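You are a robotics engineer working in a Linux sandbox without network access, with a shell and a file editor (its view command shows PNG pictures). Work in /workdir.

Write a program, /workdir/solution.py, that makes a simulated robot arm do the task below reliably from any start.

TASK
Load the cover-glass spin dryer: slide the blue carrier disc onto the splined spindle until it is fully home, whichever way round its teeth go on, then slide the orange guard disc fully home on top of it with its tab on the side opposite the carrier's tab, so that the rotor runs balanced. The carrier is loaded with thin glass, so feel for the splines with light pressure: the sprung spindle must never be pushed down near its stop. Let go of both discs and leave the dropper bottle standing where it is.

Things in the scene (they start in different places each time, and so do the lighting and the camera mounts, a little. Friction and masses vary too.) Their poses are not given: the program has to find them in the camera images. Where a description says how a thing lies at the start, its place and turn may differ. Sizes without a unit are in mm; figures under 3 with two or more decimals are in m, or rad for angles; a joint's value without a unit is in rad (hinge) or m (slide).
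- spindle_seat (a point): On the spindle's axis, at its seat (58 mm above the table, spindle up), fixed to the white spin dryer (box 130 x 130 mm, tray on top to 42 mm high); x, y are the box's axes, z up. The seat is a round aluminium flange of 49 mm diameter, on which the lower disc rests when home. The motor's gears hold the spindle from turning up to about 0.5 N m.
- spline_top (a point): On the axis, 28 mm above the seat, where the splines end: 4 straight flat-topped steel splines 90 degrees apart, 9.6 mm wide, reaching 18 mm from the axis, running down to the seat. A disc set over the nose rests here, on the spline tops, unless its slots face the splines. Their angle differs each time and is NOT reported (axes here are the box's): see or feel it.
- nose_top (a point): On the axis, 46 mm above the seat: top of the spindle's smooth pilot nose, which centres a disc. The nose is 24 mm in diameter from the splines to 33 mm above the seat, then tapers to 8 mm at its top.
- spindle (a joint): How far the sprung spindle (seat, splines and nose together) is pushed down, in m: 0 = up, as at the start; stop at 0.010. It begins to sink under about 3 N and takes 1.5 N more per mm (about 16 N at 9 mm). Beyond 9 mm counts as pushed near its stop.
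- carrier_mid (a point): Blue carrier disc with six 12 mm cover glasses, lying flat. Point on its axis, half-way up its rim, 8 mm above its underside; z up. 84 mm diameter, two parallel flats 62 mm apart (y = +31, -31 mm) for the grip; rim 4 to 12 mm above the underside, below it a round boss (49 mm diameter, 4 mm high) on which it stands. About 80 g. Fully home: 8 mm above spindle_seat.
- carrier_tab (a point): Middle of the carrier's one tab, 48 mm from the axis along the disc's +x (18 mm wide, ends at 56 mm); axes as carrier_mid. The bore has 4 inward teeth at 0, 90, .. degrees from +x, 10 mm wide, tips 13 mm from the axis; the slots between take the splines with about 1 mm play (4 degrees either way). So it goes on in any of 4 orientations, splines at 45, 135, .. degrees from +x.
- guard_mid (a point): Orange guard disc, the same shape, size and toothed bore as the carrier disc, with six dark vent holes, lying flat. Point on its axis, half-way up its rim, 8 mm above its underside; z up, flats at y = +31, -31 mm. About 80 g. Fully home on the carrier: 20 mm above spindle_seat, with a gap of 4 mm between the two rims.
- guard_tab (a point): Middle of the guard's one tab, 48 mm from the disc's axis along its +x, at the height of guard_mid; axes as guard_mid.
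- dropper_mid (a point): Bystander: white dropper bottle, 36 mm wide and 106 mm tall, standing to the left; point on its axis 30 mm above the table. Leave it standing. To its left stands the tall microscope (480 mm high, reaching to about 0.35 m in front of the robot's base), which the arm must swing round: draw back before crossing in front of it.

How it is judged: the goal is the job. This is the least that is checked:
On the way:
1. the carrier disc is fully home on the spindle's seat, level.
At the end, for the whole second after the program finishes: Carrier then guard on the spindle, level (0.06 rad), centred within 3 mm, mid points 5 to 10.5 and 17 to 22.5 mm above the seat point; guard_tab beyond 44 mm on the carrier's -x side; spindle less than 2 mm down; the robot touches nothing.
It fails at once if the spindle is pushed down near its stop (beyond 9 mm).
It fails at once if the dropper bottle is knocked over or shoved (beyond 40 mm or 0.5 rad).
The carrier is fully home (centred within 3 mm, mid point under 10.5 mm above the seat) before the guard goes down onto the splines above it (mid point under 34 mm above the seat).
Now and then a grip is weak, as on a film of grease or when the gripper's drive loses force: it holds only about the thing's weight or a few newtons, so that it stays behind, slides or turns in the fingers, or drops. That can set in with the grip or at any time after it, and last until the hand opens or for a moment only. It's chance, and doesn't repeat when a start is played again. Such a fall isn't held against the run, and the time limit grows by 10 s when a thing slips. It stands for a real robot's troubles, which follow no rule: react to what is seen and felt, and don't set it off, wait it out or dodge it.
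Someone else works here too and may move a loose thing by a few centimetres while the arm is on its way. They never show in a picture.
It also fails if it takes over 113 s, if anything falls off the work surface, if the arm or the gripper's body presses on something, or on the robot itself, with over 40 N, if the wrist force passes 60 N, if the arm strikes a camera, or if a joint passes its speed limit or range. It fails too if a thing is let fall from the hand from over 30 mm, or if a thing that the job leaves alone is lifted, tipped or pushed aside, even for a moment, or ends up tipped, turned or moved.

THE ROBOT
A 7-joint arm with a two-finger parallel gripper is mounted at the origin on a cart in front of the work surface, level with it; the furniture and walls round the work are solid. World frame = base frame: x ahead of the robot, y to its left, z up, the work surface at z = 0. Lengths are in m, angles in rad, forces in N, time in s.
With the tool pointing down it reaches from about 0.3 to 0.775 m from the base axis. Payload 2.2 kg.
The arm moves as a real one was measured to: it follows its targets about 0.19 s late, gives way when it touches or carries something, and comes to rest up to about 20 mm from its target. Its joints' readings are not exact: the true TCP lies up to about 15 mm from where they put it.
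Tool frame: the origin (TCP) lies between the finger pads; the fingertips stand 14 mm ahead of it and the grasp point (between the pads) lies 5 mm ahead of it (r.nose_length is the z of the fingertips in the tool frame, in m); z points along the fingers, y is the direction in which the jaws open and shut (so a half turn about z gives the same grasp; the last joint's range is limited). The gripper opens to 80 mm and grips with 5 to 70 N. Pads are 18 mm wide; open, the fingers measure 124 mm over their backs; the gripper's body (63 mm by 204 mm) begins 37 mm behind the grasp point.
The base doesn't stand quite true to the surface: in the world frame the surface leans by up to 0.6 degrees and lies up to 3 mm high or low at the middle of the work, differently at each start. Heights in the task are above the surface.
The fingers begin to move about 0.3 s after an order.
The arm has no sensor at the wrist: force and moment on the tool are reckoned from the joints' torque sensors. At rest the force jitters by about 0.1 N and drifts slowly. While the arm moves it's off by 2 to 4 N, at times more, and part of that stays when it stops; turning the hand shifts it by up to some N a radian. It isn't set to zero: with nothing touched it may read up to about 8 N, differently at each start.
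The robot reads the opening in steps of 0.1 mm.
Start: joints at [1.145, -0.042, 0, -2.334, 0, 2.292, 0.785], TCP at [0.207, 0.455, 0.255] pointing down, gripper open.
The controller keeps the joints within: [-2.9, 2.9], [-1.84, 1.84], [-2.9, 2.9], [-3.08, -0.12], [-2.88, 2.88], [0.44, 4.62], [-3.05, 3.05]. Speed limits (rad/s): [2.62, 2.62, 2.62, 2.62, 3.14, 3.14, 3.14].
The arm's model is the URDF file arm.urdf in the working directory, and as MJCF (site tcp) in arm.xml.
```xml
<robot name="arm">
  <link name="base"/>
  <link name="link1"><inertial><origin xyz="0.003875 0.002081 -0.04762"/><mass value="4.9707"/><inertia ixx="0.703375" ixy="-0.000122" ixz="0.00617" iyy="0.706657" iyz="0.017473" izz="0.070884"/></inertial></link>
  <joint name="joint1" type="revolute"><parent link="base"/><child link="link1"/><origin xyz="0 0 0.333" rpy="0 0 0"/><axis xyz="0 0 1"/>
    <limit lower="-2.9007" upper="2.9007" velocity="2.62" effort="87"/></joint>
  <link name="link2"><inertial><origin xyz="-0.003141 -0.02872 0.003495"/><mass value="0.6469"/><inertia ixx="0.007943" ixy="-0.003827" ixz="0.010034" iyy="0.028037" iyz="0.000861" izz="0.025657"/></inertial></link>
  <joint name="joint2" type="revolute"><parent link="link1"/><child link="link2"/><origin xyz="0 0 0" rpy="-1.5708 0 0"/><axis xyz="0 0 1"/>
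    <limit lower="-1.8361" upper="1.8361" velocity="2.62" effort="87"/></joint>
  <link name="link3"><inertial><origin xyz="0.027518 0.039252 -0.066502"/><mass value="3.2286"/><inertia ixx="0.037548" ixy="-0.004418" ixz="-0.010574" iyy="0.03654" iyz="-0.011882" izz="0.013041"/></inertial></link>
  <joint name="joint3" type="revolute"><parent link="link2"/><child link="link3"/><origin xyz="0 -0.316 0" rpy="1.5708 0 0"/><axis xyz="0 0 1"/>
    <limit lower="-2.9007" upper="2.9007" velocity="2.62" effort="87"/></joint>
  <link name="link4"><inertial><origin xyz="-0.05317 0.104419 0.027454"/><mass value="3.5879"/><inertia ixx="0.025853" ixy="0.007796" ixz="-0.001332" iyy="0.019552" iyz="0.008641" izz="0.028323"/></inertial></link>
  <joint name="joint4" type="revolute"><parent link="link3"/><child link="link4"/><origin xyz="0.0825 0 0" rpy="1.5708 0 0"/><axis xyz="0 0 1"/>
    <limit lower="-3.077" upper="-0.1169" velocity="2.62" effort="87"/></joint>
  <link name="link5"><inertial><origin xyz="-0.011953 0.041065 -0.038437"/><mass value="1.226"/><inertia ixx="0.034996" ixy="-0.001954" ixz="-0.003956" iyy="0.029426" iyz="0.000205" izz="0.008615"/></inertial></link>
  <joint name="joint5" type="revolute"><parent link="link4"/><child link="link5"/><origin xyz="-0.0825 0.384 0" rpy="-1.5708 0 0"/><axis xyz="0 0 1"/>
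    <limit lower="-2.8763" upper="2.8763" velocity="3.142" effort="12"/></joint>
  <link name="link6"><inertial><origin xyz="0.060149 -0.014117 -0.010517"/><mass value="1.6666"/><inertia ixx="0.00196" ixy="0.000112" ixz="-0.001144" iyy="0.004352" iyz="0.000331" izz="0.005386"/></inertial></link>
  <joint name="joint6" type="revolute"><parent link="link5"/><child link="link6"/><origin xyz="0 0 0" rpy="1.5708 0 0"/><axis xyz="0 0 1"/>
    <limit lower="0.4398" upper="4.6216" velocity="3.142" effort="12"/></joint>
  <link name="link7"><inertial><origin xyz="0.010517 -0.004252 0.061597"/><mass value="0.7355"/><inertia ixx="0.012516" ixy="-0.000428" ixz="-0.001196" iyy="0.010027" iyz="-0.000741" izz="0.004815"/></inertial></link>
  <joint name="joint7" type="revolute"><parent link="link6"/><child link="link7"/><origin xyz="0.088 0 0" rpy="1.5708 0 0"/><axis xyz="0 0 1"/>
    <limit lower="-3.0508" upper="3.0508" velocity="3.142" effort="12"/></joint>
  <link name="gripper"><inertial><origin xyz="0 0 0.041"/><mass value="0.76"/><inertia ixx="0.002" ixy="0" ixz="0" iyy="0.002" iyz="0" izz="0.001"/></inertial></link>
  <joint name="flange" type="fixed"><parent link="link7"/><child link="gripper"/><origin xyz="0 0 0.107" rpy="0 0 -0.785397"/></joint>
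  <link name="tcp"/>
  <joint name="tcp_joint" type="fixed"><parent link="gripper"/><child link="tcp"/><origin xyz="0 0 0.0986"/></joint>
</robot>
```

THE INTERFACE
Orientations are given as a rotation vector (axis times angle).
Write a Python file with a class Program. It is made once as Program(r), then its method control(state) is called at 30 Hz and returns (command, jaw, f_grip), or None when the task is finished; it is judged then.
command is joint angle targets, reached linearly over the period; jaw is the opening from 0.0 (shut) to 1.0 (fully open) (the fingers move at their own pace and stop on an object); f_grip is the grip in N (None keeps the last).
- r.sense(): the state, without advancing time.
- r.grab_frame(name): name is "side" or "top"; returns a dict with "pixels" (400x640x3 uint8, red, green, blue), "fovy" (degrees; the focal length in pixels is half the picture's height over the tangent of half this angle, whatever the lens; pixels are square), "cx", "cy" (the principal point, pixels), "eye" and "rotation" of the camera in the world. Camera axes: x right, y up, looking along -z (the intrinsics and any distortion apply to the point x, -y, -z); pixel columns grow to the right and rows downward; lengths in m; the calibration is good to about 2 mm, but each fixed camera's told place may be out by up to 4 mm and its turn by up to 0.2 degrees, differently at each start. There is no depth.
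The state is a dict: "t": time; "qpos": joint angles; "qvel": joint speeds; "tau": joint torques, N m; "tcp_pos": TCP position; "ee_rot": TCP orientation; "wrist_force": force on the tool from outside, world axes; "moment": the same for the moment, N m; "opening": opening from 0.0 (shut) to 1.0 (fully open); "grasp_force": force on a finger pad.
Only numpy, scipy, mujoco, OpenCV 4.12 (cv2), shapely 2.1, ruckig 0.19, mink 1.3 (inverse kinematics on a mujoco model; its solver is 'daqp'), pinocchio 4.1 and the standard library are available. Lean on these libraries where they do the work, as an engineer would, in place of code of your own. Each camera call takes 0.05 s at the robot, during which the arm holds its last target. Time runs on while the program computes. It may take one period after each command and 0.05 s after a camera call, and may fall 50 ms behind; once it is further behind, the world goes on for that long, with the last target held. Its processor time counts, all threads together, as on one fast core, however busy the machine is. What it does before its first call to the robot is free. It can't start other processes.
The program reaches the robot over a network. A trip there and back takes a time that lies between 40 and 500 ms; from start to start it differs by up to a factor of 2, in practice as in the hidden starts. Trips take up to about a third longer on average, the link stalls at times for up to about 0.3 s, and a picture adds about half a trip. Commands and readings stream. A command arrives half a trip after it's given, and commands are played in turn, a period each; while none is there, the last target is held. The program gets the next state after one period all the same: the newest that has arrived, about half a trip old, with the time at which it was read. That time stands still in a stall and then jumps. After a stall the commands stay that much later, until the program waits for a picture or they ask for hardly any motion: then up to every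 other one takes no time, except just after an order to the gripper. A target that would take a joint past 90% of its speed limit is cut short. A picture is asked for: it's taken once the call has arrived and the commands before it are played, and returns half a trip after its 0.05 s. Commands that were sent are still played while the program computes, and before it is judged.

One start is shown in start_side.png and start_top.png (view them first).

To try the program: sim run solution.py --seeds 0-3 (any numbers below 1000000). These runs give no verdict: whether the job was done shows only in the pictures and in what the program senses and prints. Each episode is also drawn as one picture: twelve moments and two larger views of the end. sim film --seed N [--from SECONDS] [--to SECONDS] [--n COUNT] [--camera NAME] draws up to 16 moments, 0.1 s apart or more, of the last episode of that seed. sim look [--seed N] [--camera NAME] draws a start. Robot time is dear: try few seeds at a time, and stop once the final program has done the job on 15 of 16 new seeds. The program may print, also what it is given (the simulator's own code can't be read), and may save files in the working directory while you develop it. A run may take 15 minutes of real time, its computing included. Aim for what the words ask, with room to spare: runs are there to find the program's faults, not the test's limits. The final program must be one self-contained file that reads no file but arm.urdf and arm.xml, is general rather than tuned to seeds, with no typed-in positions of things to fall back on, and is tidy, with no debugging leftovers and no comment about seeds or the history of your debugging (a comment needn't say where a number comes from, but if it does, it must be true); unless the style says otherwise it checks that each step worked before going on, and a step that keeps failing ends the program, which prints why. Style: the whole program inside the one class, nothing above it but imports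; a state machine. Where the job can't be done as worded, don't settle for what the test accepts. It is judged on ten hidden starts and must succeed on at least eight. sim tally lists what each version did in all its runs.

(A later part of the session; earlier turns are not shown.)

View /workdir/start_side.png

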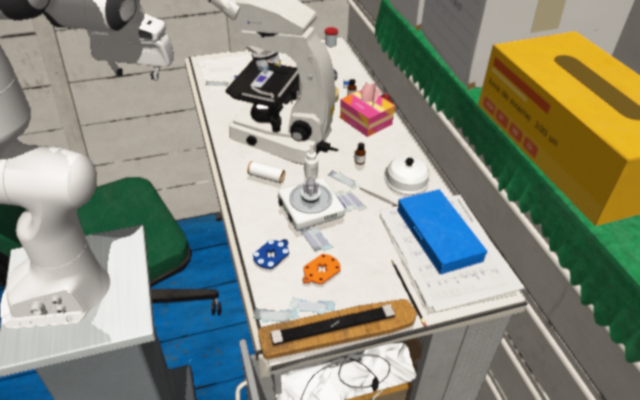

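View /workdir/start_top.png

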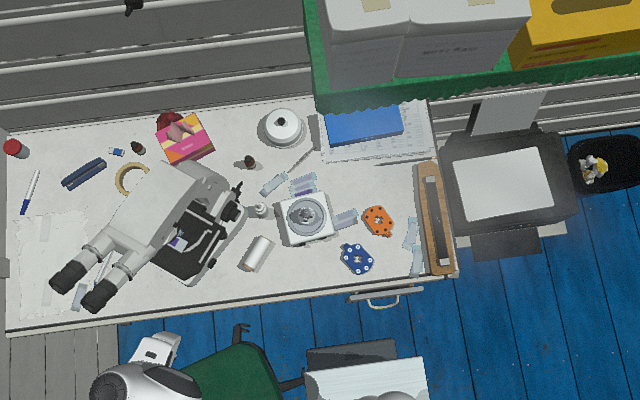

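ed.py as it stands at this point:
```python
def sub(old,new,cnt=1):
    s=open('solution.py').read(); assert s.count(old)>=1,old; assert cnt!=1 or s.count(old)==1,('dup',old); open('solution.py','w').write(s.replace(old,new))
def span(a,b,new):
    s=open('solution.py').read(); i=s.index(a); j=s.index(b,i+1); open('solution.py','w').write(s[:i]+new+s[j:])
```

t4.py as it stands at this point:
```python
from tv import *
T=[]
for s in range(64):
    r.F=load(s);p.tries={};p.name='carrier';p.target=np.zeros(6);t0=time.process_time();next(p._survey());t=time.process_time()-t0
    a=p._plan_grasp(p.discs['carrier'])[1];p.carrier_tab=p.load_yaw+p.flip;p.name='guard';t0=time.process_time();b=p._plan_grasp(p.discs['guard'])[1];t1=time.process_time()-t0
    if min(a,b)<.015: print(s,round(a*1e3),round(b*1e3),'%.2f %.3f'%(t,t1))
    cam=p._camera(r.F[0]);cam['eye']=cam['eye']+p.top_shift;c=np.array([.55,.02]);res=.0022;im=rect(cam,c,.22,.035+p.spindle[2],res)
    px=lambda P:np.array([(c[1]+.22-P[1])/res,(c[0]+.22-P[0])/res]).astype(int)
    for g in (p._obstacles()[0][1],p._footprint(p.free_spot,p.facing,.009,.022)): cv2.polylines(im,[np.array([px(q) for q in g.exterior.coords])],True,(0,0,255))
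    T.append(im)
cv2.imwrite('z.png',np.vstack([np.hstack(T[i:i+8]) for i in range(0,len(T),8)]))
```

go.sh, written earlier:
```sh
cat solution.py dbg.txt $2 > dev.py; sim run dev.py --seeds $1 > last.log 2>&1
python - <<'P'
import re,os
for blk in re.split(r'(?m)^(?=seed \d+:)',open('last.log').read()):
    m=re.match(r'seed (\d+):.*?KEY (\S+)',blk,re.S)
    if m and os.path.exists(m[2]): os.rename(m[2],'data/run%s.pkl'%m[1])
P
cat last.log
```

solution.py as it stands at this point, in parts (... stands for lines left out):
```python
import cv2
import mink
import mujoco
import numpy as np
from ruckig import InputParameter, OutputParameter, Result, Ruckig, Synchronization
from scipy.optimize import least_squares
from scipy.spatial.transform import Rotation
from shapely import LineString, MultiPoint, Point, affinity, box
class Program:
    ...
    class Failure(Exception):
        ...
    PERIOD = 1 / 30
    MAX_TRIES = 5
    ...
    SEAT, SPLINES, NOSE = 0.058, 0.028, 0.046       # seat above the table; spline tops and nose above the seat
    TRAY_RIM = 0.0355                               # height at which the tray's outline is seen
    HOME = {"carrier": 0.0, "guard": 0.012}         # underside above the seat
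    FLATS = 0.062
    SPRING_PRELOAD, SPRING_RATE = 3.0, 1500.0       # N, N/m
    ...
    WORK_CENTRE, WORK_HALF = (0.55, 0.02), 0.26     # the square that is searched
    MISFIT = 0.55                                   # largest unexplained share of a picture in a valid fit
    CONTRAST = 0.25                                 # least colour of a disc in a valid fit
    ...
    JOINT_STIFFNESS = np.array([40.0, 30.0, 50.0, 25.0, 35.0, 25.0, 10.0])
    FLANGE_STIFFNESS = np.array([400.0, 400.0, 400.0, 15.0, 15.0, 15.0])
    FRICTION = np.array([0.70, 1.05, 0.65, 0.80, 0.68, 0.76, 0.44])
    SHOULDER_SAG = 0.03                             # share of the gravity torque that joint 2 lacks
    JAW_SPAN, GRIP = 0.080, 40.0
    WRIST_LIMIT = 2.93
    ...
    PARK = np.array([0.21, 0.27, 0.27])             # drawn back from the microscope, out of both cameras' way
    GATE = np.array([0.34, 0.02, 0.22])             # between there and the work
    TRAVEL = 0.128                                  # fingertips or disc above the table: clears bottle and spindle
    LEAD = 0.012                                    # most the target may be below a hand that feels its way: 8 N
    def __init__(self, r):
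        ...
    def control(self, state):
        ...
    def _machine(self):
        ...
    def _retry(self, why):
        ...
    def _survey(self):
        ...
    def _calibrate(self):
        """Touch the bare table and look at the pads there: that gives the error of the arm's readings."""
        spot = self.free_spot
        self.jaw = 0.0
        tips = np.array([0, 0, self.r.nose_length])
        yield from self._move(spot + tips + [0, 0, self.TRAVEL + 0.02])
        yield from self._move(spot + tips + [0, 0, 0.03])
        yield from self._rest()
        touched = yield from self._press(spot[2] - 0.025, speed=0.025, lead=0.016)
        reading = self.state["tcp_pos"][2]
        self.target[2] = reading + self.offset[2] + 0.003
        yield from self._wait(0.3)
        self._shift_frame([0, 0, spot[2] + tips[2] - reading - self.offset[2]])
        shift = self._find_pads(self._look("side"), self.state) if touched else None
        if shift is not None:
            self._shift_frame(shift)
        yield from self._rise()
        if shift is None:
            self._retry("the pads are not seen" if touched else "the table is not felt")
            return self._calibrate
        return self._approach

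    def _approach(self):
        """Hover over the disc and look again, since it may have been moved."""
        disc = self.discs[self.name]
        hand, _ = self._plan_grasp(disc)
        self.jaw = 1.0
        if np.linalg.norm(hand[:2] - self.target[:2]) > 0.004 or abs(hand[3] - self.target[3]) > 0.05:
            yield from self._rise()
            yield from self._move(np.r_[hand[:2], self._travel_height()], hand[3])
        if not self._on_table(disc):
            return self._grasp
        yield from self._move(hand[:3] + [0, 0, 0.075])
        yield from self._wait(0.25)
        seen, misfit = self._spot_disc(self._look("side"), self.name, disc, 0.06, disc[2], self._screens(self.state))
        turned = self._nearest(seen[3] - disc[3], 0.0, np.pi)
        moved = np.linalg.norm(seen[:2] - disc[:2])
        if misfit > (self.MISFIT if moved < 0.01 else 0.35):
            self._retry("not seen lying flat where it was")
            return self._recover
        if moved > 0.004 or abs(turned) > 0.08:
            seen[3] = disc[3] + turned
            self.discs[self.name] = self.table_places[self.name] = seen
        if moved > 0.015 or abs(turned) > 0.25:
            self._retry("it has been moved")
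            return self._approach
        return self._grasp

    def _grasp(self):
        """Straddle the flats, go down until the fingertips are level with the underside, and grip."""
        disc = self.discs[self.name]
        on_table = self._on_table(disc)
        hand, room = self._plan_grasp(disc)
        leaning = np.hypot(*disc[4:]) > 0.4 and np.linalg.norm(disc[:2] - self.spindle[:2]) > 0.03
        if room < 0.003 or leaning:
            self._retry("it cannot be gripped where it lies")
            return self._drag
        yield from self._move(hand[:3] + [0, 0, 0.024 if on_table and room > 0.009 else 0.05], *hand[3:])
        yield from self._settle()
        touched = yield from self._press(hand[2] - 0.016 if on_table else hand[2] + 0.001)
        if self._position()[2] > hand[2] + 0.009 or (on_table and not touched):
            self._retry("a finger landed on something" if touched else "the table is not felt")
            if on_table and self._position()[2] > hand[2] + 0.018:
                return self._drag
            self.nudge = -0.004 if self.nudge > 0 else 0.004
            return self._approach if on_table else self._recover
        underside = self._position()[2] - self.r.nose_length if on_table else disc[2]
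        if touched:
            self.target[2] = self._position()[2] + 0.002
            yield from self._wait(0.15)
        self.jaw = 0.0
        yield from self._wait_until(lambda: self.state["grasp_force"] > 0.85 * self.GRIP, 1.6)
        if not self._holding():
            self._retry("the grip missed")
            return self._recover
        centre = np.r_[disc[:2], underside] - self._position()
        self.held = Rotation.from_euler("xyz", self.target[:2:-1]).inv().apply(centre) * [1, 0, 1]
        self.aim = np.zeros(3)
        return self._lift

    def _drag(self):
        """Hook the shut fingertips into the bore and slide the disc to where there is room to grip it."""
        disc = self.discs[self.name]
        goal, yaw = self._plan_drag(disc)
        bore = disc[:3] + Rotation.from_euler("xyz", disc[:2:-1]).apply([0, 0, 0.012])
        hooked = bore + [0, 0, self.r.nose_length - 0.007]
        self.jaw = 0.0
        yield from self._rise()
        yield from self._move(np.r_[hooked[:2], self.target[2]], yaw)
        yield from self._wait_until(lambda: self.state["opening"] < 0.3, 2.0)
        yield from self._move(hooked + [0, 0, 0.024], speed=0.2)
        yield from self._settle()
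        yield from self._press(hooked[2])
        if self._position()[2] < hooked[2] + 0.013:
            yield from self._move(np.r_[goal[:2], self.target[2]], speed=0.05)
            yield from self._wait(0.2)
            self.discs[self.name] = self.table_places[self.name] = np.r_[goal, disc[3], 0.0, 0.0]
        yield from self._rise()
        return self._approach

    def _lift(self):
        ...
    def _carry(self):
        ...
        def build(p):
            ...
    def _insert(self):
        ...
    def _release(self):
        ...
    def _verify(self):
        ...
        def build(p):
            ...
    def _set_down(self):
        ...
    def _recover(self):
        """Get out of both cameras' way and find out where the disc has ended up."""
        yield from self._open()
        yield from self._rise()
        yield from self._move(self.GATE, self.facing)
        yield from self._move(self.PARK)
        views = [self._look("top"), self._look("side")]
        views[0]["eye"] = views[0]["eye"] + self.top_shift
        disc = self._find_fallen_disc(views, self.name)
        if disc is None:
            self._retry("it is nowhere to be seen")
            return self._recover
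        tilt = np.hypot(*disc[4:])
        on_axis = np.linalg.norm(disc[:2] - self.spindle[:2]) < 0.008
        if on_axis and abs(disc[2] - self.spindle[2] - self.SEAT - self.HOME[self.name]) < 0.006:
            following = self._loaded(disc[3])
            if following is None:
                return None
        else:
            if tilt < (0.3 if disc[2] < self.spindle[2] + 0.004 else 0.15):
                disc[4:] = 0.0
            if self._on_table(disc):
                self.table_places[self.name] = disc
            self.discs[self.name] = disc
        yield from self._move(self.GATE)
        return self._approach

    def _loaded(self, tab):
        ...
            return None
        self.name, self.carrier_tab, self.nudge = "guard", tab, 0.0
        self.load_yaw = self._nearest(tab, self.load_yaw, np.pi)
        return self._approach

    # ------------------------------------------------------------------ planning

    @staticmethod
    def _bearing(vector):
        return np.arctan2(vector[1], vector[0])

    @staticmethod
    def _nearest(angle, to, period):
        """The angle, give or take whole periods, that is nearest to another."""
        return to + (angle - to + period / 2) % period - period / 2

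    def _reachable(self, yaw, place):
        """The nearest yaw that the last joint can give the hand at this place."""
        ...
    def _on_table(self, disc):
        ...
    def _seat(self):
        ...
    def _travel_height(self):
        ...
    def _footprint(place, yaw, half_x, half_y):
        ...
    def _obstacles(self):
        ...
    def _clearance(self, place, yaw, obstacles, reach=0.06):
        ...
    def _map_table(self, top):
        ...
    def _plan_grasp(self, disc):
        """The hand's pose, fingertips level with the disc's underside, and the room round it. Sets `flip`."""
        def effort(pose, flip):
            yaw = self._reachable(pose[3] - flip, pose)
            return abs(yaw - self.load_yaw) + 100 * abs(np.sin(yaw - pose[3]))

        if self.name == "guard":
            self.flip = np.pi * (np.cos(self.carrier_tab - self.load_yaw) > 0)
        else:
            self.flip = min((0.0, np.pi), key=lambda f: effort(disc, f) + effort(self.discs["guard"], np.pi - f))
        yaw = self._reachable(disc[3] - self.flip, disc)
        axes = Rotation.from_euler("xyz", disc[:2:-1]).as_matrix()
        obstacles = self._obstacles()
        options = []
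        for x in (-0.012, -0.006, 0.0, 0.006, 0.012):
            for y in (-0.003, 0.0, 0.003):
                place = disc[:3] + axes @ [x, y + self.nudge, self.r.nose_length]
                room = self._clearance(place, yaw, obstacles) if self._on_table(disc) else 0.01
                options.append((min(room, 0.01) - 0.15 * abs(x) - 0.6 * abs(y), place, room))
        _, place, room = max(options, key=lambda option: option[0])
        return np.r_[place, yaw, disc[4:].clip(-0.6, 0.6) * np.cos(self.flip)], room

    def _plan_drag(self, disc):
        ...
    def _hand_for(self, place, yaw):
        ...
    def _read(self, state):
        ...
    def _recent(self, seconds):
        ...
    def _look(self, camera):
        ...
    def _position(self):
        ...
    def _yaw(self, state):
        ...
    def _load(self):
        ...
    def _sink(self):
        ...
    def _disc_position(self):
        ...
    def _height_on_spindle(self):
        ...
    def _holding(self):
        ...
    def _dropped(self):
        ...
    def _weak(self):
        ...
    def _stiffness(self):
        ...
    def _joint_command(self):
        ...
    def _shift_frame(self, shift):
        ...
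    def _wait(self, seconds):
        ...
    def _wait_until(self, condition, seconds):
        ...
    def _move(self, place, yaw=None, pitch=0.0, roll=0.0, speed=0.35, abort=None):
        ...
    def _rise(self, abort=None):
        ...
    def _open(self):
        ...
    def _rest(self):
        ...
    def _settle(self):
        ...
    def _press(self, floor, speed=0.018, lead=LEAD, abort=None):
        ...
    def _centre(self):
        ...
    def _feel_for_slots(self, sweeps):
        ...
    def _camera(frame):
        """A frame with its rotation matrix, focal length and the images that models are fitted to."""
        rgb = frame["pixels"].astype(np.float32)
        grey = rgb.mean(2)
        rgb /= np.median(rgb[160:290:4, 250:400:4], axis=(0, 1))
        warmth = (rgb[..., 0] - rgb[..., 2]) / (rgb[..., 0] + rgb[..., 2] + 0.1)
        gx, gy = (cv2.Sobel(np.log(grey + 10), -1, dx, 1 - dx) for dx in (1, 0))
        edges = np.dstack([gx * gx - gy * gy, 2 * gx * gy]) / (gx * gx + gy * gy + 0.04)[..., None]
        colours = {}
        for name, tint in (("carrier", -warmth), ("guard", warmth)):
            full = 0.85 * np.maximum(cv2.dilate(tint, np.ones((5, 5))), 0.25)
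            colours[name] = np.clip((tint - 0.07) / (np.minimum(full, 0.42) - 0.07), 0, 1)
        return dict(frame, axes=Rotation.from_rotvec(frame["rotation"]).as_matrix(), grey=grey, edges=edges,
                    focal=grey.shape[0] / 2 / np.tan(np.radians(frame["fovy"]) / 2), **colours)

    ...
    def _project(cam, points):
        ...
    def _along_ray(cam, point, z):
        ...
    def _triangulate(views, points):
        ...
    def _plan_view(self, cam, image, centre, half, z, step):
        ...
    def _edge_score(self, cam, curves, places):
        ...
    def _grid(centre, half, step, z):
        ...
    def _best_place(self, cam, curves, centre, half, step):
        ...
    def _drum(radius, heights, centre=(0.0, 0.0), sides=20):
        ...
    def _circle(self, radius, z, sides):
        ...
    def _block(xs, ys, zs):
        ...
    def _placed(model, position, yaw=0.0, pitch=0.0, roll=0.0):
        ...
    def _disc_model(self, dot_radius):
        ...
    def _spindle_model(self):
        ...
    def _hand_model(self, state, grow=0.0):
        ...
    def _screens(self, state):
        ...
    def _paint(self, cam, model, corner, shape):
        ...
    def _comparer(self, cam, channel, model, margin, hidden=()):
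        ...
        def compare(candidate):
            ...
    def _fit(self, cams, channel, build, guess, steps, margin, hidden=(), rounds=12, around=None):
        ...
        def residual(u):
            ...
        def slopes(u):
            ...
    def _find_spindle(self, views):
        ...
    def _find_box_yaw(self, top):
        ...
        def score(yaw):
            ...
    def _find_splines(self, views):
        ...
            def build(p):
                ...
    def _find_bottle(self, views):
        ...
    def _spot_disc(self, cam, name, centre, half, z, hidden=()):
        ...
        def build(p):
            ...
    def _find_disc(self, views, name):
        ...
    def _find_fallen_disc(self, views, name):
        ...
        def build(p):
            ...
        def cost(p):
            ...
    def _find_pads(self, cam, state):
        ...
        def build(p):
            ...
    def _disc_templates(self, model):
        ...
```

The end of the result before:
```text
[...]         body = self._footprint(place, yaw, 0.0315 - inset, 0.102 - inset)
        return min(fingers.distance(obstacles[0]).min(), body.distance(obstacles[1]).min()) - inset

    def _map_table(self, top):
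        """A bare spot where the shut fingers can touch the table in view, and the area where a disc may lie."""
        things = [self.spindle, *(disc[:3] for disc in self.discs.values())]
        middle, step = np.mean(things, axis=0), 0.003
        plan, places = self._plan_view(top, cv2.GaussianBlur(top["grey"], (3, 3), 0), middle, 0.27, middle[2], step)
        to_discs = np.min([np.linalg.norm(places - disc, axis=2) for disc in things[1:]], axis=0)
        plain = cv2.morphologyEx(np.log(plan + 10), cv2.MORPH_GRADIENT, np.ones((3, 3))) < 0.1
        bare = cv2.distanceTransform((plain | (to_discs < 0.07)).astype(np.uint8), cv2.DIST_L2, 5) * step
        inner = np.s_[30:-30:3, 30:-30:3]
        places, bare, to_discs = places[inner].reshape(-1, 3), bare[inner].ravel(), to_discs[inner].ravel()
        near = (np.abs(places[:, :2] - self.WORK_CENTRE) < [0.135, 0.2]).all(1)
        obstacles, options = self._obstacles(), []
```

```bash
cd /workdir; python - <<'E'
from ed import *
sub("leaning = np.hypot(*disc[4:]) > 0.4 and","leaning = abs(disc[5]) > 0.3 and")
sub("disc[4:].clip(-0.6, 0.6)","disc[4:].clip(-0.7, 0.7)")
sub("hooked + [0, 0, 0.024], speed=0.2","hooked + [0, 0, 0.024], speed=0.12")
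sub("spot + tips + [0, 0, 0.03])","spot + tips + [0, 0, 0.04])")
sub("spot[2] - 0.025, speed","spot[2] - 0.03, speed")
sub('''        if misfit > (self.MISFIT if moved < 0.01 else 0.35):
''','''        if misfit > self.MISFIT or moved > 0.01 and (misfit > 0.4 or np.cos(seen[3] - disc[3]) < 0):
''')
sub('''        if self._position()[2] > hand[2] + 0.009 or (on_table and not touched):
            self._retry("a finger landed on something" if touched else "the table is not felt")
''','''        if on_table and not touched:
            self._retry("the table is not felt")
            yield from self._rise()
            return self._calibrate
        if self._position()[2] > hand[2] + 0.009:
            self._retry("a finger landed on something")
''')
sub("yield from self._move(spot + tips + [0, 0, self.TRAVEL + 0.02])","yield from self._move(spot + tips + [0, 0, self.TRAVEL + 0.02], self.facing)")
sub('''    @staticmethod
    def _camera(frame):''','''    def _camera(self, frame):''')
sub('''        rgb /= np.median(rgb[160:290:4, 250:400:4], axis=(0, 1))
''','''        cam = dict(frame, axes=Rotation.from_rotvec(frame["rotation"]).as_matrix(), grey=grey,
                   focal=grey.shape[0] / 2 / np.tan(np.radians(frame["fovy"]) / 2))
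        table, _ = self._plan_view(cam, rgb, self.WORK_CENTRE, 0.17, 0.0, 0.01)
        rgb /= np.median(table, axis=(0, 1))
''')
span("        edges = np.dstack","    @staticmethod\n    def _project",'''        cam["edges"] = np.dstack([gx * gx - gy * gy, 2 * gx * gy]) / (gx * gx + gy * gy + 0.04)[..., None]
        for name, tint in (("carrier", -warmth), ("guard", warmth)):
            full = np.clip(0.85 * cv2.dilate(tint, np.ones((5, 5))), 0.21, 0.42)
            cam[name] = np.clip((tint - 0.07) / (full - 0.07), 0, 1)
        return cam

''')
sub('''            following = self._loaded(disc[3])
            if following is None:
''','''            if self._loaded(disc[3]) is None:
''')
E
python t4.py; sh go.sh 24 inj_now.txt | grep -v -e settled -e KEY -e printed -e offset -e calibrate -e held -e drawn -e fit_recover | tail -22; awk 'length>120{print FILENAME": "FNR": "length}' solution.py; tail -n +480 solution.py
```

```text
0 71 10 0.46 0.002
1 128 10 0.45 0.002
6 43 -8 0.48 0.002
12 108 14 0.47 0.002
13 12 174 0.50 0.002
18 10 14 0.49 0.002
30 11 22 0.47 0.002
32 10 53 0.49 0.002
37 11 164 0.47 0.002
39 67 11 0.47 0.002
44 21 10 0.49 0.002
50 87 5 0.45 0.002
55 10 51 0.46 0.002
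     38.3   press True load 8.9 yaw  err [-1.9 -0.6  9. ] h 3.0
     41.2 INJECT
    42.4 s, guard: it slipped out of the fingers
     42.4 guard _recover
     49.1 guard _approach
     57.0   press True load 4.5 yaw  err [ 1.4 -4.8  8.6] h 8.5
    57.0 s, guard: a finger landed on something
     57.0 guard _recover
     64.7 guard _approach
     71.2   press True load 5.0 yaw  err [-2.2 -0.2 12. ] h 20.1
    71.2 s, guard: a finger landed on something
     71.2 guard _recover
     78.8 guard _approach
     86.3   press True load 6.4 yaw  err [ 0.9 -6.7 12. ] h 19.2
    86.3 s, guard: a finger landed on something
     86.3 guard _recover
     93.9 guard _approach
    100.8   press True load 4.9 yaw  err [-1.6 -1.7 12. ] h 17.5
    100.8 s, guard: a finger landed on something
    100.8 guard _recover
    108.6 guard _approach
1 run
solution.py: 529: 121
solution.py: 605: 122
solution.py: 765: 122
solution.py: 782: 121
solution.py: 835: 123
        inner = np.s_[30:-30:3, 30:-30:3]
        places, bare, to_discs = places[inner].reshape(-1, 3), bare[inner].ravel(), to_discs[inner].ravel()
        near = (np.abs(places[:, :2] - self.WORK_CENTRE) < [0.135, 0.2]).all(1)
        obstacles, options = self._obstacles(), []
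        sight = 0.13 * np.array([np.cos(self.facing), np.sin(self.facing)])
        for k in np.flatnonzero(near & (bare > 0.012) & (to_discs > 0.075)):
            spot = places[k]
            room = min(0.05, bare[k], to_discs[k] - 0.07, self._clearance(spot, self.facing, obstacles, 0.022) + 0.01,
                       LineString([spot[:2], spot[:2] - sight]).distance(obstacles[1]).min() + 0.02)
            options.append((room - 0.06 * np.linalg.norm(spot - middle), spot))
        if not options:
            raise self.Failure("there is no bare place on the table to touch")
        among = MultiPoint([thing[:2] for thing in things]).convex_hull.buffer(0.02)
        roomy = MultiPoint(places[near & (bare > 0.05), :2]).buffer(0.008)
        return max(options, key=lambda option: option[0])[1], among | roomy

    def _plan_grasp(self, disc):
        """The hand's pose, fingertips level with the disc's underside, and the room round it. Sets `flip`."""
        def effort(pose, flip):
            yaw = self._reachable(pose[3] - flip, pose)
            return abs(yaw - self.load_yaw) + 100 * abs(np.sin(yaw - pose[3]))

        if self.name == "guard":
            self.flip = np.pi * (np.cos(self.carrier_tab - self.load_yaw) > 0)
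        else:
            self.flip = min((0.0, np.pi), key=lambda f: effort(disc, f) + effort(self.discs["guard"], np.pi - f))
        yaw = self._reachable(disc[3] - self.flip, disc)
        axes = Rotation.from_euler("xyz", disc[:2:-1]).as_matrix()
        obstacles = self._obstacles()
        options = []
        for x in (-0.012, -0.006, 0.0, 0.006, 0.012):
            for y in (-0.003, 0.0, 0.003):
                place = disc[:3] + axes @ [x, y + self.nudge, self.r.nose_length]
                room = self._clearance(place, yaw, obstacles) if self._on_table(disc) else 0.01
                options.append((min(room, 0.01) - 0.15 * abs(x) - 0.6 * abs(y), place, room))
        _, place, room = max(options, key=lambda option: option[0])
        return np.r_[place, yaw, disc[4:].clip(-0.7, 0.7) * np.cos(self.flip)], room

    def _plan_drag(self, disc):
        """Where to drag a crowded disc so that it can be gripped, and the hand's yaw on the way."""
        obstacles = self._obstacles()
        start = np.r_[disc[:2], min(disc[2], self.spindle[2] + 0.003)]
        gaps = np.minimum(Point(disc[:2]).distance(obstacles[0]) - 0.002, 0.06)
        options = []
        for angle in np.radians(np.arange(0, 360, 15)):
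            for length in (0.03, 0.045, 0.06, 0.08, 0.1):
                path = start + np.outer([0.3, 0.6, 1.0], [length * np.cos(angle), length * np.sin(angle), 0.0])
                if all((Point(place[:2]).distance(obstacles[0]) > gaps).all() for place in path):
                    room = min(self._clearance(path[-1], disc[3], obstacles), 0.025)
                    options.append((room - 0.1 * length - 0.3 * self.open_table.distance(Point(path[-1, :2])), path[-1]))
        if not options:
            raise self.Failure(f"the {self.name} is hemmed in")
        goal = max(options, key=lambda option: option[0])[1]
        yaws = self.facing + np.radians(sorted(range(-90, 90, 10), key=abs))
        return goal, max(yaws, key=lambda yaw: min(0.025, *(self._clearance(place, yaw, obstacles, 0.022)
                                                           for place in (disc, goal))))

    def _hand_for(self, place, yaw):
        """Where the upright hand must be for the held disc to be at this place."""
        return place - self.aim - Rotation.from_euler("z", yaw).apply(self.held)

    # ------------------------------------------------------------------ sensing

    def _read(self, state):
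        self.state = state
        if not self.history or state["t"] > self.history[-1][0]:
            self.history.append(np.r_[state["t"], state["tcp_pos"][2], state["wrist_force"][2]])
            del self.history[:-60]

    def _recent(self, seconds):
        """The readings back to the newest one that is at least this old."""
        rows = np.array(self.history)
        return rows[max(np.searchsorted(rows[:, 0], rows[-1, 0] - seconds, side="right") - 1, 0):]

    def _look(self, camera):
        frame = self.r.grab_frame(camera)
        self._read(self.r.sense())
        return self._camera(frame)

    def _position(self):
        return self.state["tcp_pos"] + self.offset

    def _yaw(self, state):
        heading = self._bearing(Rotation.from_rotvec(state["ee_rot"]).apply([1, 0, 0]))
        return self._nearest(heading, state["qpos"][0] + np.pi / 4 - state["qpos"][6], 2 * np.pi)

    def _load(self):
        """Upward force on the hand, beyond what was read at the last rest."""
        return self._recent(0.1)[:, 2].mean() - self.zero

    def _sink(self):
        """How far the present force pushes the spindle down."""
        return max(self._load() - self.SPRING_PRELOAD, 0.0) / self.SPRING_RATE

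    def _disc_position(self):
        turn = Rotation.from_rotvec(self.state["ee_rot"])
        return self._position() + self.aim + turn.apply(self.held * [1, -1, -1])

    def _height_on_spindle(self):
        """The held disc's underside above the seat."""
        return self._disc_position()[2] + self._sink() - self._seat()[2]

    def _holding(self):
        return abs(self.state["opening"] * self.JAW_SPAN - self.FLATS) < 0.004

    def _dropped(self):
        return not self._holding()

    def _weak(self):
        return self._dropped() or self.state["grasp_force"] < 0.75 * self.GRIP

    # ------------------------------------------------------------------ motion

    def _stiffness(self):
        jacobian = np.zeros((6, 7))
        mujoco.mj_jacBody(self.model, self.arm.data, jacobian[:3], jacobian[3:], self.model.body("gripper").id)
        return np.diag(self.JOINT_STIFFNESS) + jacobian.T * self.FLANGE_STIFFNESS @ jacobian

    def _joint_command(self):
        """Joint angles for the target, set ahead by what the soft controller loses to friction and gravity."""
        turn = Rotation.from_euler("xyz", self.target[:2:-1]) * Rotation.from_euler("x", np.pi)
        self.tool_task.set_target(mink.SE3.from_rotation_and_translation(
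            mink.SO3.from_matrix(turn.as_matrix()), self.target[:3] - self.offset))
        before = self.arm.q.copy()
        for _ in range(2):
            self.arm.integrate_inplace(mink.solve_ik(self.arm, [self.tool_task, self.elbow_task], 1.0, "daqp", 1e-8), 1.0)
        self.sliding = np.clip(self.sliding + np.clip((self.arm.q - before) / 0.001, -0.7, 0.7), -1, 1)
        mujoco.mj_forward(self.model, self.arm.data)
        torque = self.FRICTION * self.sliding + self.trim
        torque[1] += self.SHOULDER_SAG * self.arm.data.qfrc_bias[1]
        return self.arm.q + np.linalg.solve(self._stiffness(), torque)

    def _shift_frame(self, shift):
        """Correct the offset without moving the arm."""
        self.offset = self.offset + shift
        self.target[:3] += shift

    def _wait(self, seconds):
        for _ in range(round(seconds / self.PERIOD)):
            yield

    def _wait_until(self, condition, seconds):
        for _ in range(round(seconds / self.PERIOD)):
            if condition():
                return True
            yield
        return False

    def _move(self, place, yaw=None, pitch=0.0, roll=0.0, speed=0.35, abort=None):
        """Move the target along a straight line; without a yaw the hand keeps its orientation."""
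        goal = np.r_[place, self.target[3:] if yaw is None else (yaw, pitch, roll)]
        if np.linalg.norm(goal[:3] - self.target[:3]) > 0.03:
            self.trim = np.zeros(7)
        planner, given, output = Ruckig(6, self.PERIOD), InputParameter(6), OutputParameter(6)
        given.synchronization = Synchronization.Phase
        given.current_position, given.target_position = self.target.tolist(), goal.tolist()
        given.max_velocity = [speed] * 3 + [1.7, 0.7, 0.7]
        given.max_acceleration = [1.0] * 3 + [5.0] * 3
        given.max_jerk = [7.0] * 3 + [35.0] * 3
        result = Result.Working
        while result == Result.Working:
            if abort and abort():
                return
            result = planner.update(given, output)
            output.pass_to_input(given)
            self.target = np.array(output.new_position)
            yield

    def _rise(self, abort=None):
        """Straight up to the height at which the hand clears everything, and upright."""
        yield from self._move(np.r_[self.target[:2], max(self.target[2], self._travel_height())], abort=abort)
        if self.target[4:].any():
            yield from self._move(self.target[:3], self.target[3], abort=abort)

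    def _open(self):
        self.jaw = 1.0
        yield from self._wait_until(lambda: self.state["opening"] > 0.9, 2.0)

    def _rest(self):
        """Wait until the arm is seen to have stopped, and take the force there as zero."""
        yield from self._wait(0.55)
        yield from self._wait_until(lambda: np.abs(self.state["qvel"]).max() < 0.012
                                    and np.ptp(self._recent(0.1)[:, 1]) < 0.0003
                                    and np.linalg.norm(self._position() - self.target[:3]) < 0.012, 1.5)
        self.zero = self._recent(0.1)[:, 2].mean()

    def _settle(self):
        """Come to rest on the target, trimming the joints that friction has stopped short of it."""
        yield from self._rest()
        for _ in range(2):
            error = self.arm.q - self.state["qpos"]
            if np.linalg.norm((self._position() - self.target[:3])[:2]) < 0.0018 and np.abs(error).max() < 0.015:
                return
            self.trim = np.clip(self.trim + 0.8 * np.abs(self.sliding) * (self._stiffness() @ error), -1.0, 1.0)
            self.sliding = np.where(np.abs(error) > 0.001, np.sign(error), self.sliding)
            yield from self._wait(0.15)
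            yield from self._rest()

    def _press(self, floor, speed=0.018, lead=LEAD, abort=None):
        """Go down until something stops the hand (True) or the target has reached the floor (False).

        The target is never more than `lead` below the hand, which bounds the force whatever the link does.
        """
        start = pressed = self.state["t"]
        while not (abort and abort()):
            now, height, force = self.state["t"], self._position()[2], self._load()
            lowest = max(floor, height - lead)
            if force < 7.0:
                self.target[2] = max(self.target[2] - speed * self.PERIOD, min(lowest, self.target[2]))
            if self.target[2] > lowest + 0.0005 and force < 7.0:
                pressed = now
            if now > start + 0.8 and force > 4.5 and np.ptp(self._recent(0.25)[:, 1]) < 0.0012:
                return True
            if now > pressed + 0.8 and np.ptp(self._recent(0.5)[:, 1]) < 0.0005:
                return height - self.target[2] > 0.005
            yield
        return False

    def _centre(self):
        """Follow the nose's sideways push, a little further than it went, so the bore has its play all round."""
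        pushed = (self._position() - self.target[:3]) * [1, 1, 0]
        distance = np.linalg.norm(pushed)
        if distance > 0.001:
            yield from self._move(self.target[:3] + pushed * (1 + 0.0007 / distance), speed=0.03)

    def _feel_for_slots(self, sweeps):
        """Turn the disc on the spline tops through the listed yaws, using them up, until the spindle springs up."""
        self.target[2] = self._position()[2] - 0.008
        levels = []
        while sweeps and self._holding():
            levels.append(self._height_on_spindle())
            if levels[-1] < max(levels[-20:]) - 0.0022 or levels[-1] < levels[0] - 0.005:
                self.target[3] = self._yaw(self.state)
                return
            way = np.sign(sweeps[0] - self.target[3])
            self.target[3] += way * 0.17 * self.PERIOD
            if way * (sweeps[0] - self.target[3]) <= 0:
                del sweeps[0]
            yield

    # ------------------------------------------------------------------ camera geometry

    def _camera(self, frame):
        """A frame with its rotation matrix, focal length and the images that models are fitted to."""
        rgb = frame["pixels"].astype(np.float32)
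        grey = rgb.mean(2)
        cam = dict(frame, axes=Rotation.from_rotvec(frame["rotation"]).as_matrix(), grey=grey,
                   focal=grey.shape[0] / 2 / np.tan(np.radians(frame["fovy"]) / 2))
        table, _ = self._plan_view(cam, rgb, self.WORK_CENTRE, 0.17, 0.0, 0.01)
        rgb /= np.median(table, axis=(0, 1))
        warmth = (rgb[..., 0] - rgb[..., 2]) / (rgb[..., 0] + rgb[..., 2] + 0.1)
        gx, gy = (cv2.Sobel(np.log(grey + 10), -1, dx, 1 - dx) for dx in (1, 0))
        cam["edges"] = np.dstack([gx * gx - gy * gy, 2 * gx * gy]) / (gx * gx + gy * gy + 0.04)[..., None]
        for name, tint in (("carrier", -warmth), ("guard", warmth)):
            full = np.clip(0.85 * cv2.dilate(tint, np.ones((5, 5))), 0.21, 0.42)
            cam[name] = np.clip((tint - 0.07) / (full - 0.07), 0, 1)
        return cam

    @staticmethod
    def _project(cam, points):
        p = (points - cam["eye"]) @ cam["axes"]
        return p[..., :2] / p[..., 2:] * [-cam["focal"], cam["focal"]] + [cam["cx"], cam["cy"]]

    @staticmethod
    def _along_ray(cam, point, z):
        """The point at height z that the camera sees in the same place as the given one."""
        ray = point - cam["eye"]
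< truncated lines 308-347 >
...ackground's.

    @staticmethod
    def _drum(radius, heights, centre=(0.0, 0.0), sides=20):
        a = np.linspace(0, 2 * np.pi, sides, endpoint=False)
        radii = np.broadcast_to(radius, len(heights))
        return np.vstack([np.c_[centre[0] + r * np.cos(a), centre[1] + r * np.sin(a), np.full(sides, z)]
                          for r, z in zip(radii, heights)])

    def _circle(self, radius, z, sides):
        points = self._drum(radius, [z], sides=sides)
        return np.vstack([points, points[:1]])

    @staticmethod
    def _block(xs, ys, zs):
        return np.array([(x, y, z) for x in xs for y in ys for z in zs])

    @staticmethod
    def _placed(model, position, yaw=0.0, pitch=0.0, roll=0.0):
        turn = Rotation.from_euler("xyz", [roll, pitch, yaw]).as_matrix()
        return [(shade, corners @ turn.T + position) for shade, corners in model]

    def _disc_model(self, dot_radius):
        """Origin in the middle of the underside."""
        rim = self._drum(0.042, [0.004, 0.012], sides=48)
        rim[:, 1] = np.clip(rim[:, 1], -0.031, 0.031)
        model = [(1, rim), (1, self._drum(0.009, [0.004, 0.012], (0.047, 0.0), 12))]
        for a in np.radians([-43, 0, 43, 137, 180, 223]):
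            model.append((2, self._drum(dot_radius, [0.012], 0.033 * np.array([np.cos(a), np.sin(a)]), 10)))
        return model + [(3, self._drum(0.013, [0.006], sides=12))]

    def _spindle_model(self):
        """Origin on the table under the axis, splines along x and y."""
        bars = [((-0.018, 0.018), (-0.0048, 0.0048)), ((-0.0048, 0.0048), (-0.018, 0.018))]
        seat, top = self.SEAT, self.SEAT + self.SPLINES
        return ([(1, self._drum(0.0245, [seat - 0.005, seat])), (2, self._drum(0.0245, [seat]))]
                + [(1, self._block(*bar, [seat, top])) for bar in bars] + [(1, self._drum(0.012, [seat, top]))]
                + [(3, self._block(*bar, [top])) for bar in bars] + [(1, self._drum(0.012, [top, top + 0.005]))]
                + [(4, self._drum([0.012, 0.004], [top + 0.005, seat + self.NOSE]))])

    def _hand_model(self, state, grow=0.0):
        """Fingers and body (shade 2) and the black pads (shade 1), where the arm's state puts them."""
        inner, tip = state["opening"] * self.JAW_SPAN / 2, self.r.nose_length
        width = (-0.009 - grow, 0.009 + grow)
        model = []
        for side in (-1, 1):
            pad = self._block(width, side * np.array([inner - grow, inner + 0.008 + grow]), (tip - 0.018, tip + grow))
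            root = self._block(width, side * np.array([inner + 0.004 - grow, inner + 0.022 + grow]), (-0.032, -0.02))
            model += [(2, np.vstack([root, pad + [0, side * 0.003, -0.003]])), (1, pad)]
        model.append((2, self._block((-0.028 - grow, 0.028 + grow), (-0.102 - grow, 0.102 + grow), (-0.11, grow - 0.032))))
        turn = Rotation.from_rotvec(state["ee_rot"]).as_matrix()
        return [(shade, corners @ turn.T + state["tcp_pos"] + self.offset) for shade, corners in model]

    def _screens(self, state):
        """What may hide a disc from the side camera: the hand and, if it stands in front, the bottle."""
        screens = [(1, corners) for _, corners in self._hand_model(state, grow=0.004)]
        if self.bottle[1] < state["tcp_pos"][1]:
            screens.append((1, self._drum([0.021, 0.021, 0.006], [0.0, 0.06, 0.108]) + self.bottle))
        return screens

    def _paint(self, cam, model, corner, shape):
        """How much of each pixel in a window each of the shades 1 to 4 covers."""
        fine = 3
        canvas = np.zeros((shape[0] * fine, shape[1] * fine, 4), np.uint8)
        for shade, corners in model:
            pixels = ((self._project(cam, corners) - corner + 0.5) * fine - 0.5) * 16
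            colour = [255 * (shade == k) for k in range(1, 5)]
            cv2.fillConvexPoly(canvas, cv2.convexHull(pixels.round().astype(np.int32)), colour, cv2.LINE_8, 4)
        cover = cv2.resize(canvas, shape[::-1], interpolation=cv2.INTER_AREA).astype(np.float32) / 255
        return cv2.GaussianBlur(cover, (5, 5), 0.8)

    def _comparer(self, cam, channel, model, margin, hidden=()):
        """A function that compares models near the given one with the picture, choosing their shades freely.

        It returns the residual, whose squared sum is the unexplained share of the variance, and the shades.
        """
        pixels = self._project(cam, np.vstack([corners for _, corners in model]))
        limit = np.array(cam[channel].shape[::-1])
        low = np.clip(pixels.min(0).astype(int) - margin, 0, limit - 8)
        high = np.clip(pixels.max(0).astype(int) + margin + 2, low + 8, limit)
        window = cam[channel][low[1]:high[1], low[0]:high[0]]
        outline = (self._paint(cam, model, low, window.shape).sum(2) > 0.5).astype(np.uint8)
        used = cv2.dilate(outline, cv2.getStructuringElement(cv2.MORPH_ELLIPSE, (2 * margin + 1,) * 2)) > 0
        used &= self._paint(cam, hidden, low, window.shape).sum(2) < 0.1
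        values = window[used] - window[used].mean() if used.sum() > 30 else None

        def compare(candidate):
            if values is None or not values.any():
                return np.full(16, 0.25), np.zeros(4)
            cover = self._paint(cam, candidate, low, window.shape)[used]
            cover -= cover.mean(0)
            shades = np.linalg.solve(cover.T @ cover + 0.05 * np.eye(4), cover.T @ values)
            return (cover @ shades - values) / np.linalg.norm(values), shades

        return compare

    def _fit(self, cams, channel, build, guess, steps, margin, hidden=(), rounds=12, around=None):
        """Fit build(parameters) to the pictures: parameters, unexplained share, contrast of shade 1."""
        guess, steps = np.asarray(guess, float), np.asarray(steps, float)
        comparers = [self._comparer(cam, channel, around or build(guess), margin, hidden) for cam in cams]

        def residual(u):
            model = build(guess + u * steps)
            return np.concatenate([compare(model)[0] for compare in comparers])

        def slopes(u):
            return np.column_stack([residual(u + d) - residual(u - d) for d in np.eye(len(u)) / 2])

        found = least_squares(residual, np.zeros(len(guess)), slopes, x_scale=3.0, ftol=1e-3, max_nfev=rounds)
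        best = guess + found.x * steps
        return best, 2 * found.cost / len(cams), min(compare(build(best))[1][0] for compare in comparers)

    # ------------------------------------------------------------------ finding things

    def _find_spindle(self, views):
        """The foot of the spindle's axis, from the tray's rim, and the shift that puts the top camera right."""
        rims = [self._circle(0.055, self.TRAY_RIM, 48), self._circle(0.047, self.TRAY_RIM, 24)]
        centre, half, seen = np.r_[self.WORK_CENTRE, 0.0], self.WORK_HALF, []
        for cam in views:
            centre, _ = self._best_place(cam, rims, centre, half, 0.003)
            foot, score = self._best_place(cam, rims[:1], centre, 0.006, 0.0005)
            if score < 0.3:
                return None
            seen.append(foot + [0, 0, self.TRAY_RIM])
            half = 0.027
        tray = self._triangulate(views, seen)
        return tray - [0, 0, self.TRAY_RIM], tray - self._along_ray(views[0], seen[0], tray[2])

    def _find_box_yaw(self, top):
        """The turn of the dryer's square box."""
        span = np.linspace(-0.055, 0.055, 12)
        side = np.c_[np.full(12, 0.065), span, np.full(12, self.TRAY_RIM)]

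        def score(yaw):
            sides = [Rotation.from_euler("z", yaw + k * np.pi / 2).apply(side) for k in range(4)]
            return self._edge_score(top, sides, self.spindle[None])[0]

        return max(np.radians(np.arange(0, 90, 3)), key=score)

    def _find_splines(self, views):
        """The angle of a spline."""
        angles = np.radians(np.arange(0, 90, 2))
        misfit = np.zeros(len(angles))
        for cam in views:
            def build(p):
                return self._placed(self.spindle_model, [p[0], p[1], self.spindle[2]], p[2])

            fits = [self._fit([cam], "grey", build, [*self.spindle[:2], a], [0.001, 0.001, 0.08], 3, rounds=8)
                    for a in angles[::15]]
            xy = min(fits, key=lambda fit: fit[1])[0][:2]
            compare = self._comparer(cam, "grey", build([*xy, 0.0]), 3)
            misfit += np.log([np.sum(compare(build([*xy, a]))[0] ** 2) for a in angles])
        return angles[(misfit + 0.8 * (np.roll(misfit, 1) + np.roll(misfit, -1))).argmin()]

    def _find_bottle(self, views):
        """The foot of the dropper bottle, from its rings seen from above and its flanks seen from the side."""
        top, side = views
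        sight = np.r_[self.WORK_CENTRE, 0.0] - side["eye"]
        across = np.array([-sight[1], sight[0], 0.0]) / np.hypot(*sight[:2])
        flanks = [across * r + np.outer(np.linspace(0.0, 0.056, 7), [0, 0, 1]) for r in (-0.018, 0.018)]
        rings = [self._circle(0.018, 0.056, 16), self._circle(0.010, 0.076, 10)]
        places = self._grid(self.WORK_CENTRE, self.WORK_HALF + 0.04, 0.0035, self.spindle[2]).reshape(-1, 3)
        places = places[(np.linalg.norm(places - self.spindle, axis=1) > 0.075) & (places[:, 1] > 0)]
        score = self._edge_score(top, rings, places) + self._edge_score(side, flanks + rings, places)
        table = np.median(self._plan_view(top, top["grey"], self.WORK_CENTRE, 0.15, 0.0, 0.01)[0])
        found = []
        for _ in range(10):
            centre, in_top = self._best_place(top, rings, places[score.argmax()], 0.003, 0.001)
            score[np.linalg.norm(places - centre, axis=1) < 0.025] = -1
            foot, in_side = self._best_place(side, flanks + rings, centre, 0.004, 0.002)
            whiteness = self._plan_view(top, top["grey"], centre, 0.012, centre[2] + 0.06, 0.002)[0].mean() / table
            found.append((in_top + in_side + min(whiteness, 0.8), foot))
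        score, foot = max(found, key=lambda f: f[0])
        return foot if score > 1.1 else None

    def _spot_disc(self, cam, name, centre, half, z, hidden=()):
        """Search a level square for a disc lying at height z: its pose and the misfit."""
        step = 0.003
        plan, places = self._plan_view(cam, cam[name], centre, half + 0.06, z + 0.01, step)
        scores = np.array([cv2.matchTemplate(plan - 0.3, t, cv2.TM_CCORR) for t in self.templates[name]])
        k, row, column = np.unravel_index(scores.argmax(), scores.shape)
        middle = self.templates[name][0].shape[0] // 2
        xy, yaw = places[row + middle, column + middle, :2], 2 * np.pi * k / len(scores)

        def build(p):
            return self._placed(self.disc_models[name], [p[0], p[1], z], p[2])

        guesses = [(*xy, yaw), (*xy, yaw + np.pi)] + ([centre[[0, 1, 3]]] if len(centre) > 3 else [])
        fits = [self._fit([cam], name, build, guess, [0.001, 0.001, 0.03], 5, hidden) for guess in guesses]
        (x, y, yaw), misfit, contrast = min(fits, key=lambda fit: fit[1])
        return np.array([x, y, z, yaw, 0.0, 0.0]), misfit if contrast > self.CONTRAST else 1.0

    def _find_disc(self, views, name):
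        """The pose of a disc lying on the table, or None."""
        in_top, top_misfit = self._spot_disc(views[0], name, self.WORK_CENTRE, self.WORK_HALF, self.spindle[2])
        in_side, side_misfit = self._spot_disc(views[1], name, in_top, 0.012, self.spindle[2])
        if max(top_misfit, side_misfit) > self.MISFIT:
            return None
        return np.r_[self._triangulate(views, [in_top[:3], in_side[:3]]), in_top[3:]]

    def _find_fallen_disc(self, views, name):
        """The pose of a disc that may lie anywhere, also raised or tilted, or None."""
        top, side = views
        in_top, _ = self._spot_disc(top, name, self.WORK_CENTRE, self.WORK_HALF, self.spindle[2] + 0.03)

        def build(p):
            return self._placed(self.disc_models[name], p[:3], *p[3:])

        def cost(p):
            residual, shades = self._comparer(side, name, build(p), 5)(build(p))
            return residual @ residual + (shades[0] < 0.2)

        heights = self.spindle[2] + np.arange(0.0, 0.11, 0.006)
        guess = min((np.r_[self._along_ray(top, in_top[:3], z), in_top[3:]] for z in heights), key=cost)
        region = [(1, self._drum(0.052, [-0.005, 0.017]) + guess[:3])]
        steps = [0.001] * 3 + [0.04] * 3
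        guess = min((self._fit(views, name, build, guess + [0, 0, 0, turn, 0, 0], steps, 4, rounds=15, around=region)
                     for turn in np.arange(8) * np.pi / 4), key=lambda fit: fit[1])[0]
        pose, misfit, contrast = self._fit(views, name, build, guess, steps, 6, rounds=20)
        if misfit > self.MISFIT or contrast < self.CONTRAST:
            return None
        face, dots = self._comparer(top, name, build(pose), 4)(build(pose))[1][:2]
        if dots > 0.88 * face and np.hypot(*pose[4:]) < 0.3:
            raise self.Failure(f"the {name} has fallen upside down")
        return pose

    def _find_pads(self, cam, state):
        """The level shift from where the hand is believed to be to where its pads are seen, or None."""
        hand = self._hand_model(state)
        shifts = self._grid((0.0, 0.0), 0.036, 0.0015, 0.0).reshape(-1, 3)
        bright = cv2.GaussianBlur(np.log(cam["pixels"].max(2).astype(np.float32) + 10), (3, 3), 0.8)
        score = sum(cv2.remap(bright, self._project(cam, shifts + corners.mean(0)).astype(np.float32)[None],
                              None, cv2.INTER_LINEAR)[0] for shade, corners in hand if shade == 1)

        def build(p):
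            """The body's rounded lower edge hides the top of the pads, so its height is fitted too."""
            return self._placed(hand[:-1], [p[0], p[1], 0.0]) + self._placed(hand[-1:], p)

        guess = np.r_[shifts[score.argmin(), :2], 0.004]
        pads = [solid for solid in build(guess) if solid[0] == 1]
        around = self._project(cam, np.vstack([corners for _, corners in pads])).mean(0).astype(int)
        level = np.median(cam["grey"][around[1] - 8:around[1] + 9, around[0] - 8:around[0] + 9])
        cam = dict(cam, capped=np.minimum(cam["grey"] / level, 1.3))
        shift, misfit, contrast = self._fit([cam], "capped", build, guess, [0.001] * 3, 4, rounds=20, around=pads)
        return np.r_[shift[:2], 0.0] if contrast < -0.25 and misfit < 0.6 else None

    def _disc_templates(self, model):
        """Plan views of a disc at every 15 degrees, 3 mm to the cell: positive on it, negative round it."""
        overhead = dict(eye=np.array([0.0, 0.0, 30.0]), axes=np.diag([1.0, -1.0, 1.0]), focal=1e4, cx=20, cy=20)
        templates = []
        for yaw in np.radians(np.arange(0, 360, 15)):
            cover = self._paint(overhead, self._placed(model, np.zeros(3), yaw), np.zeros(2), (41, 41))
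            near = cv2.dilate(cover.sum(2), np.ones((7, 7)))
            templates.append(cover[..., 0] - 1.2 * (near - cover[..., 0]).clip(0))
        return templates
```

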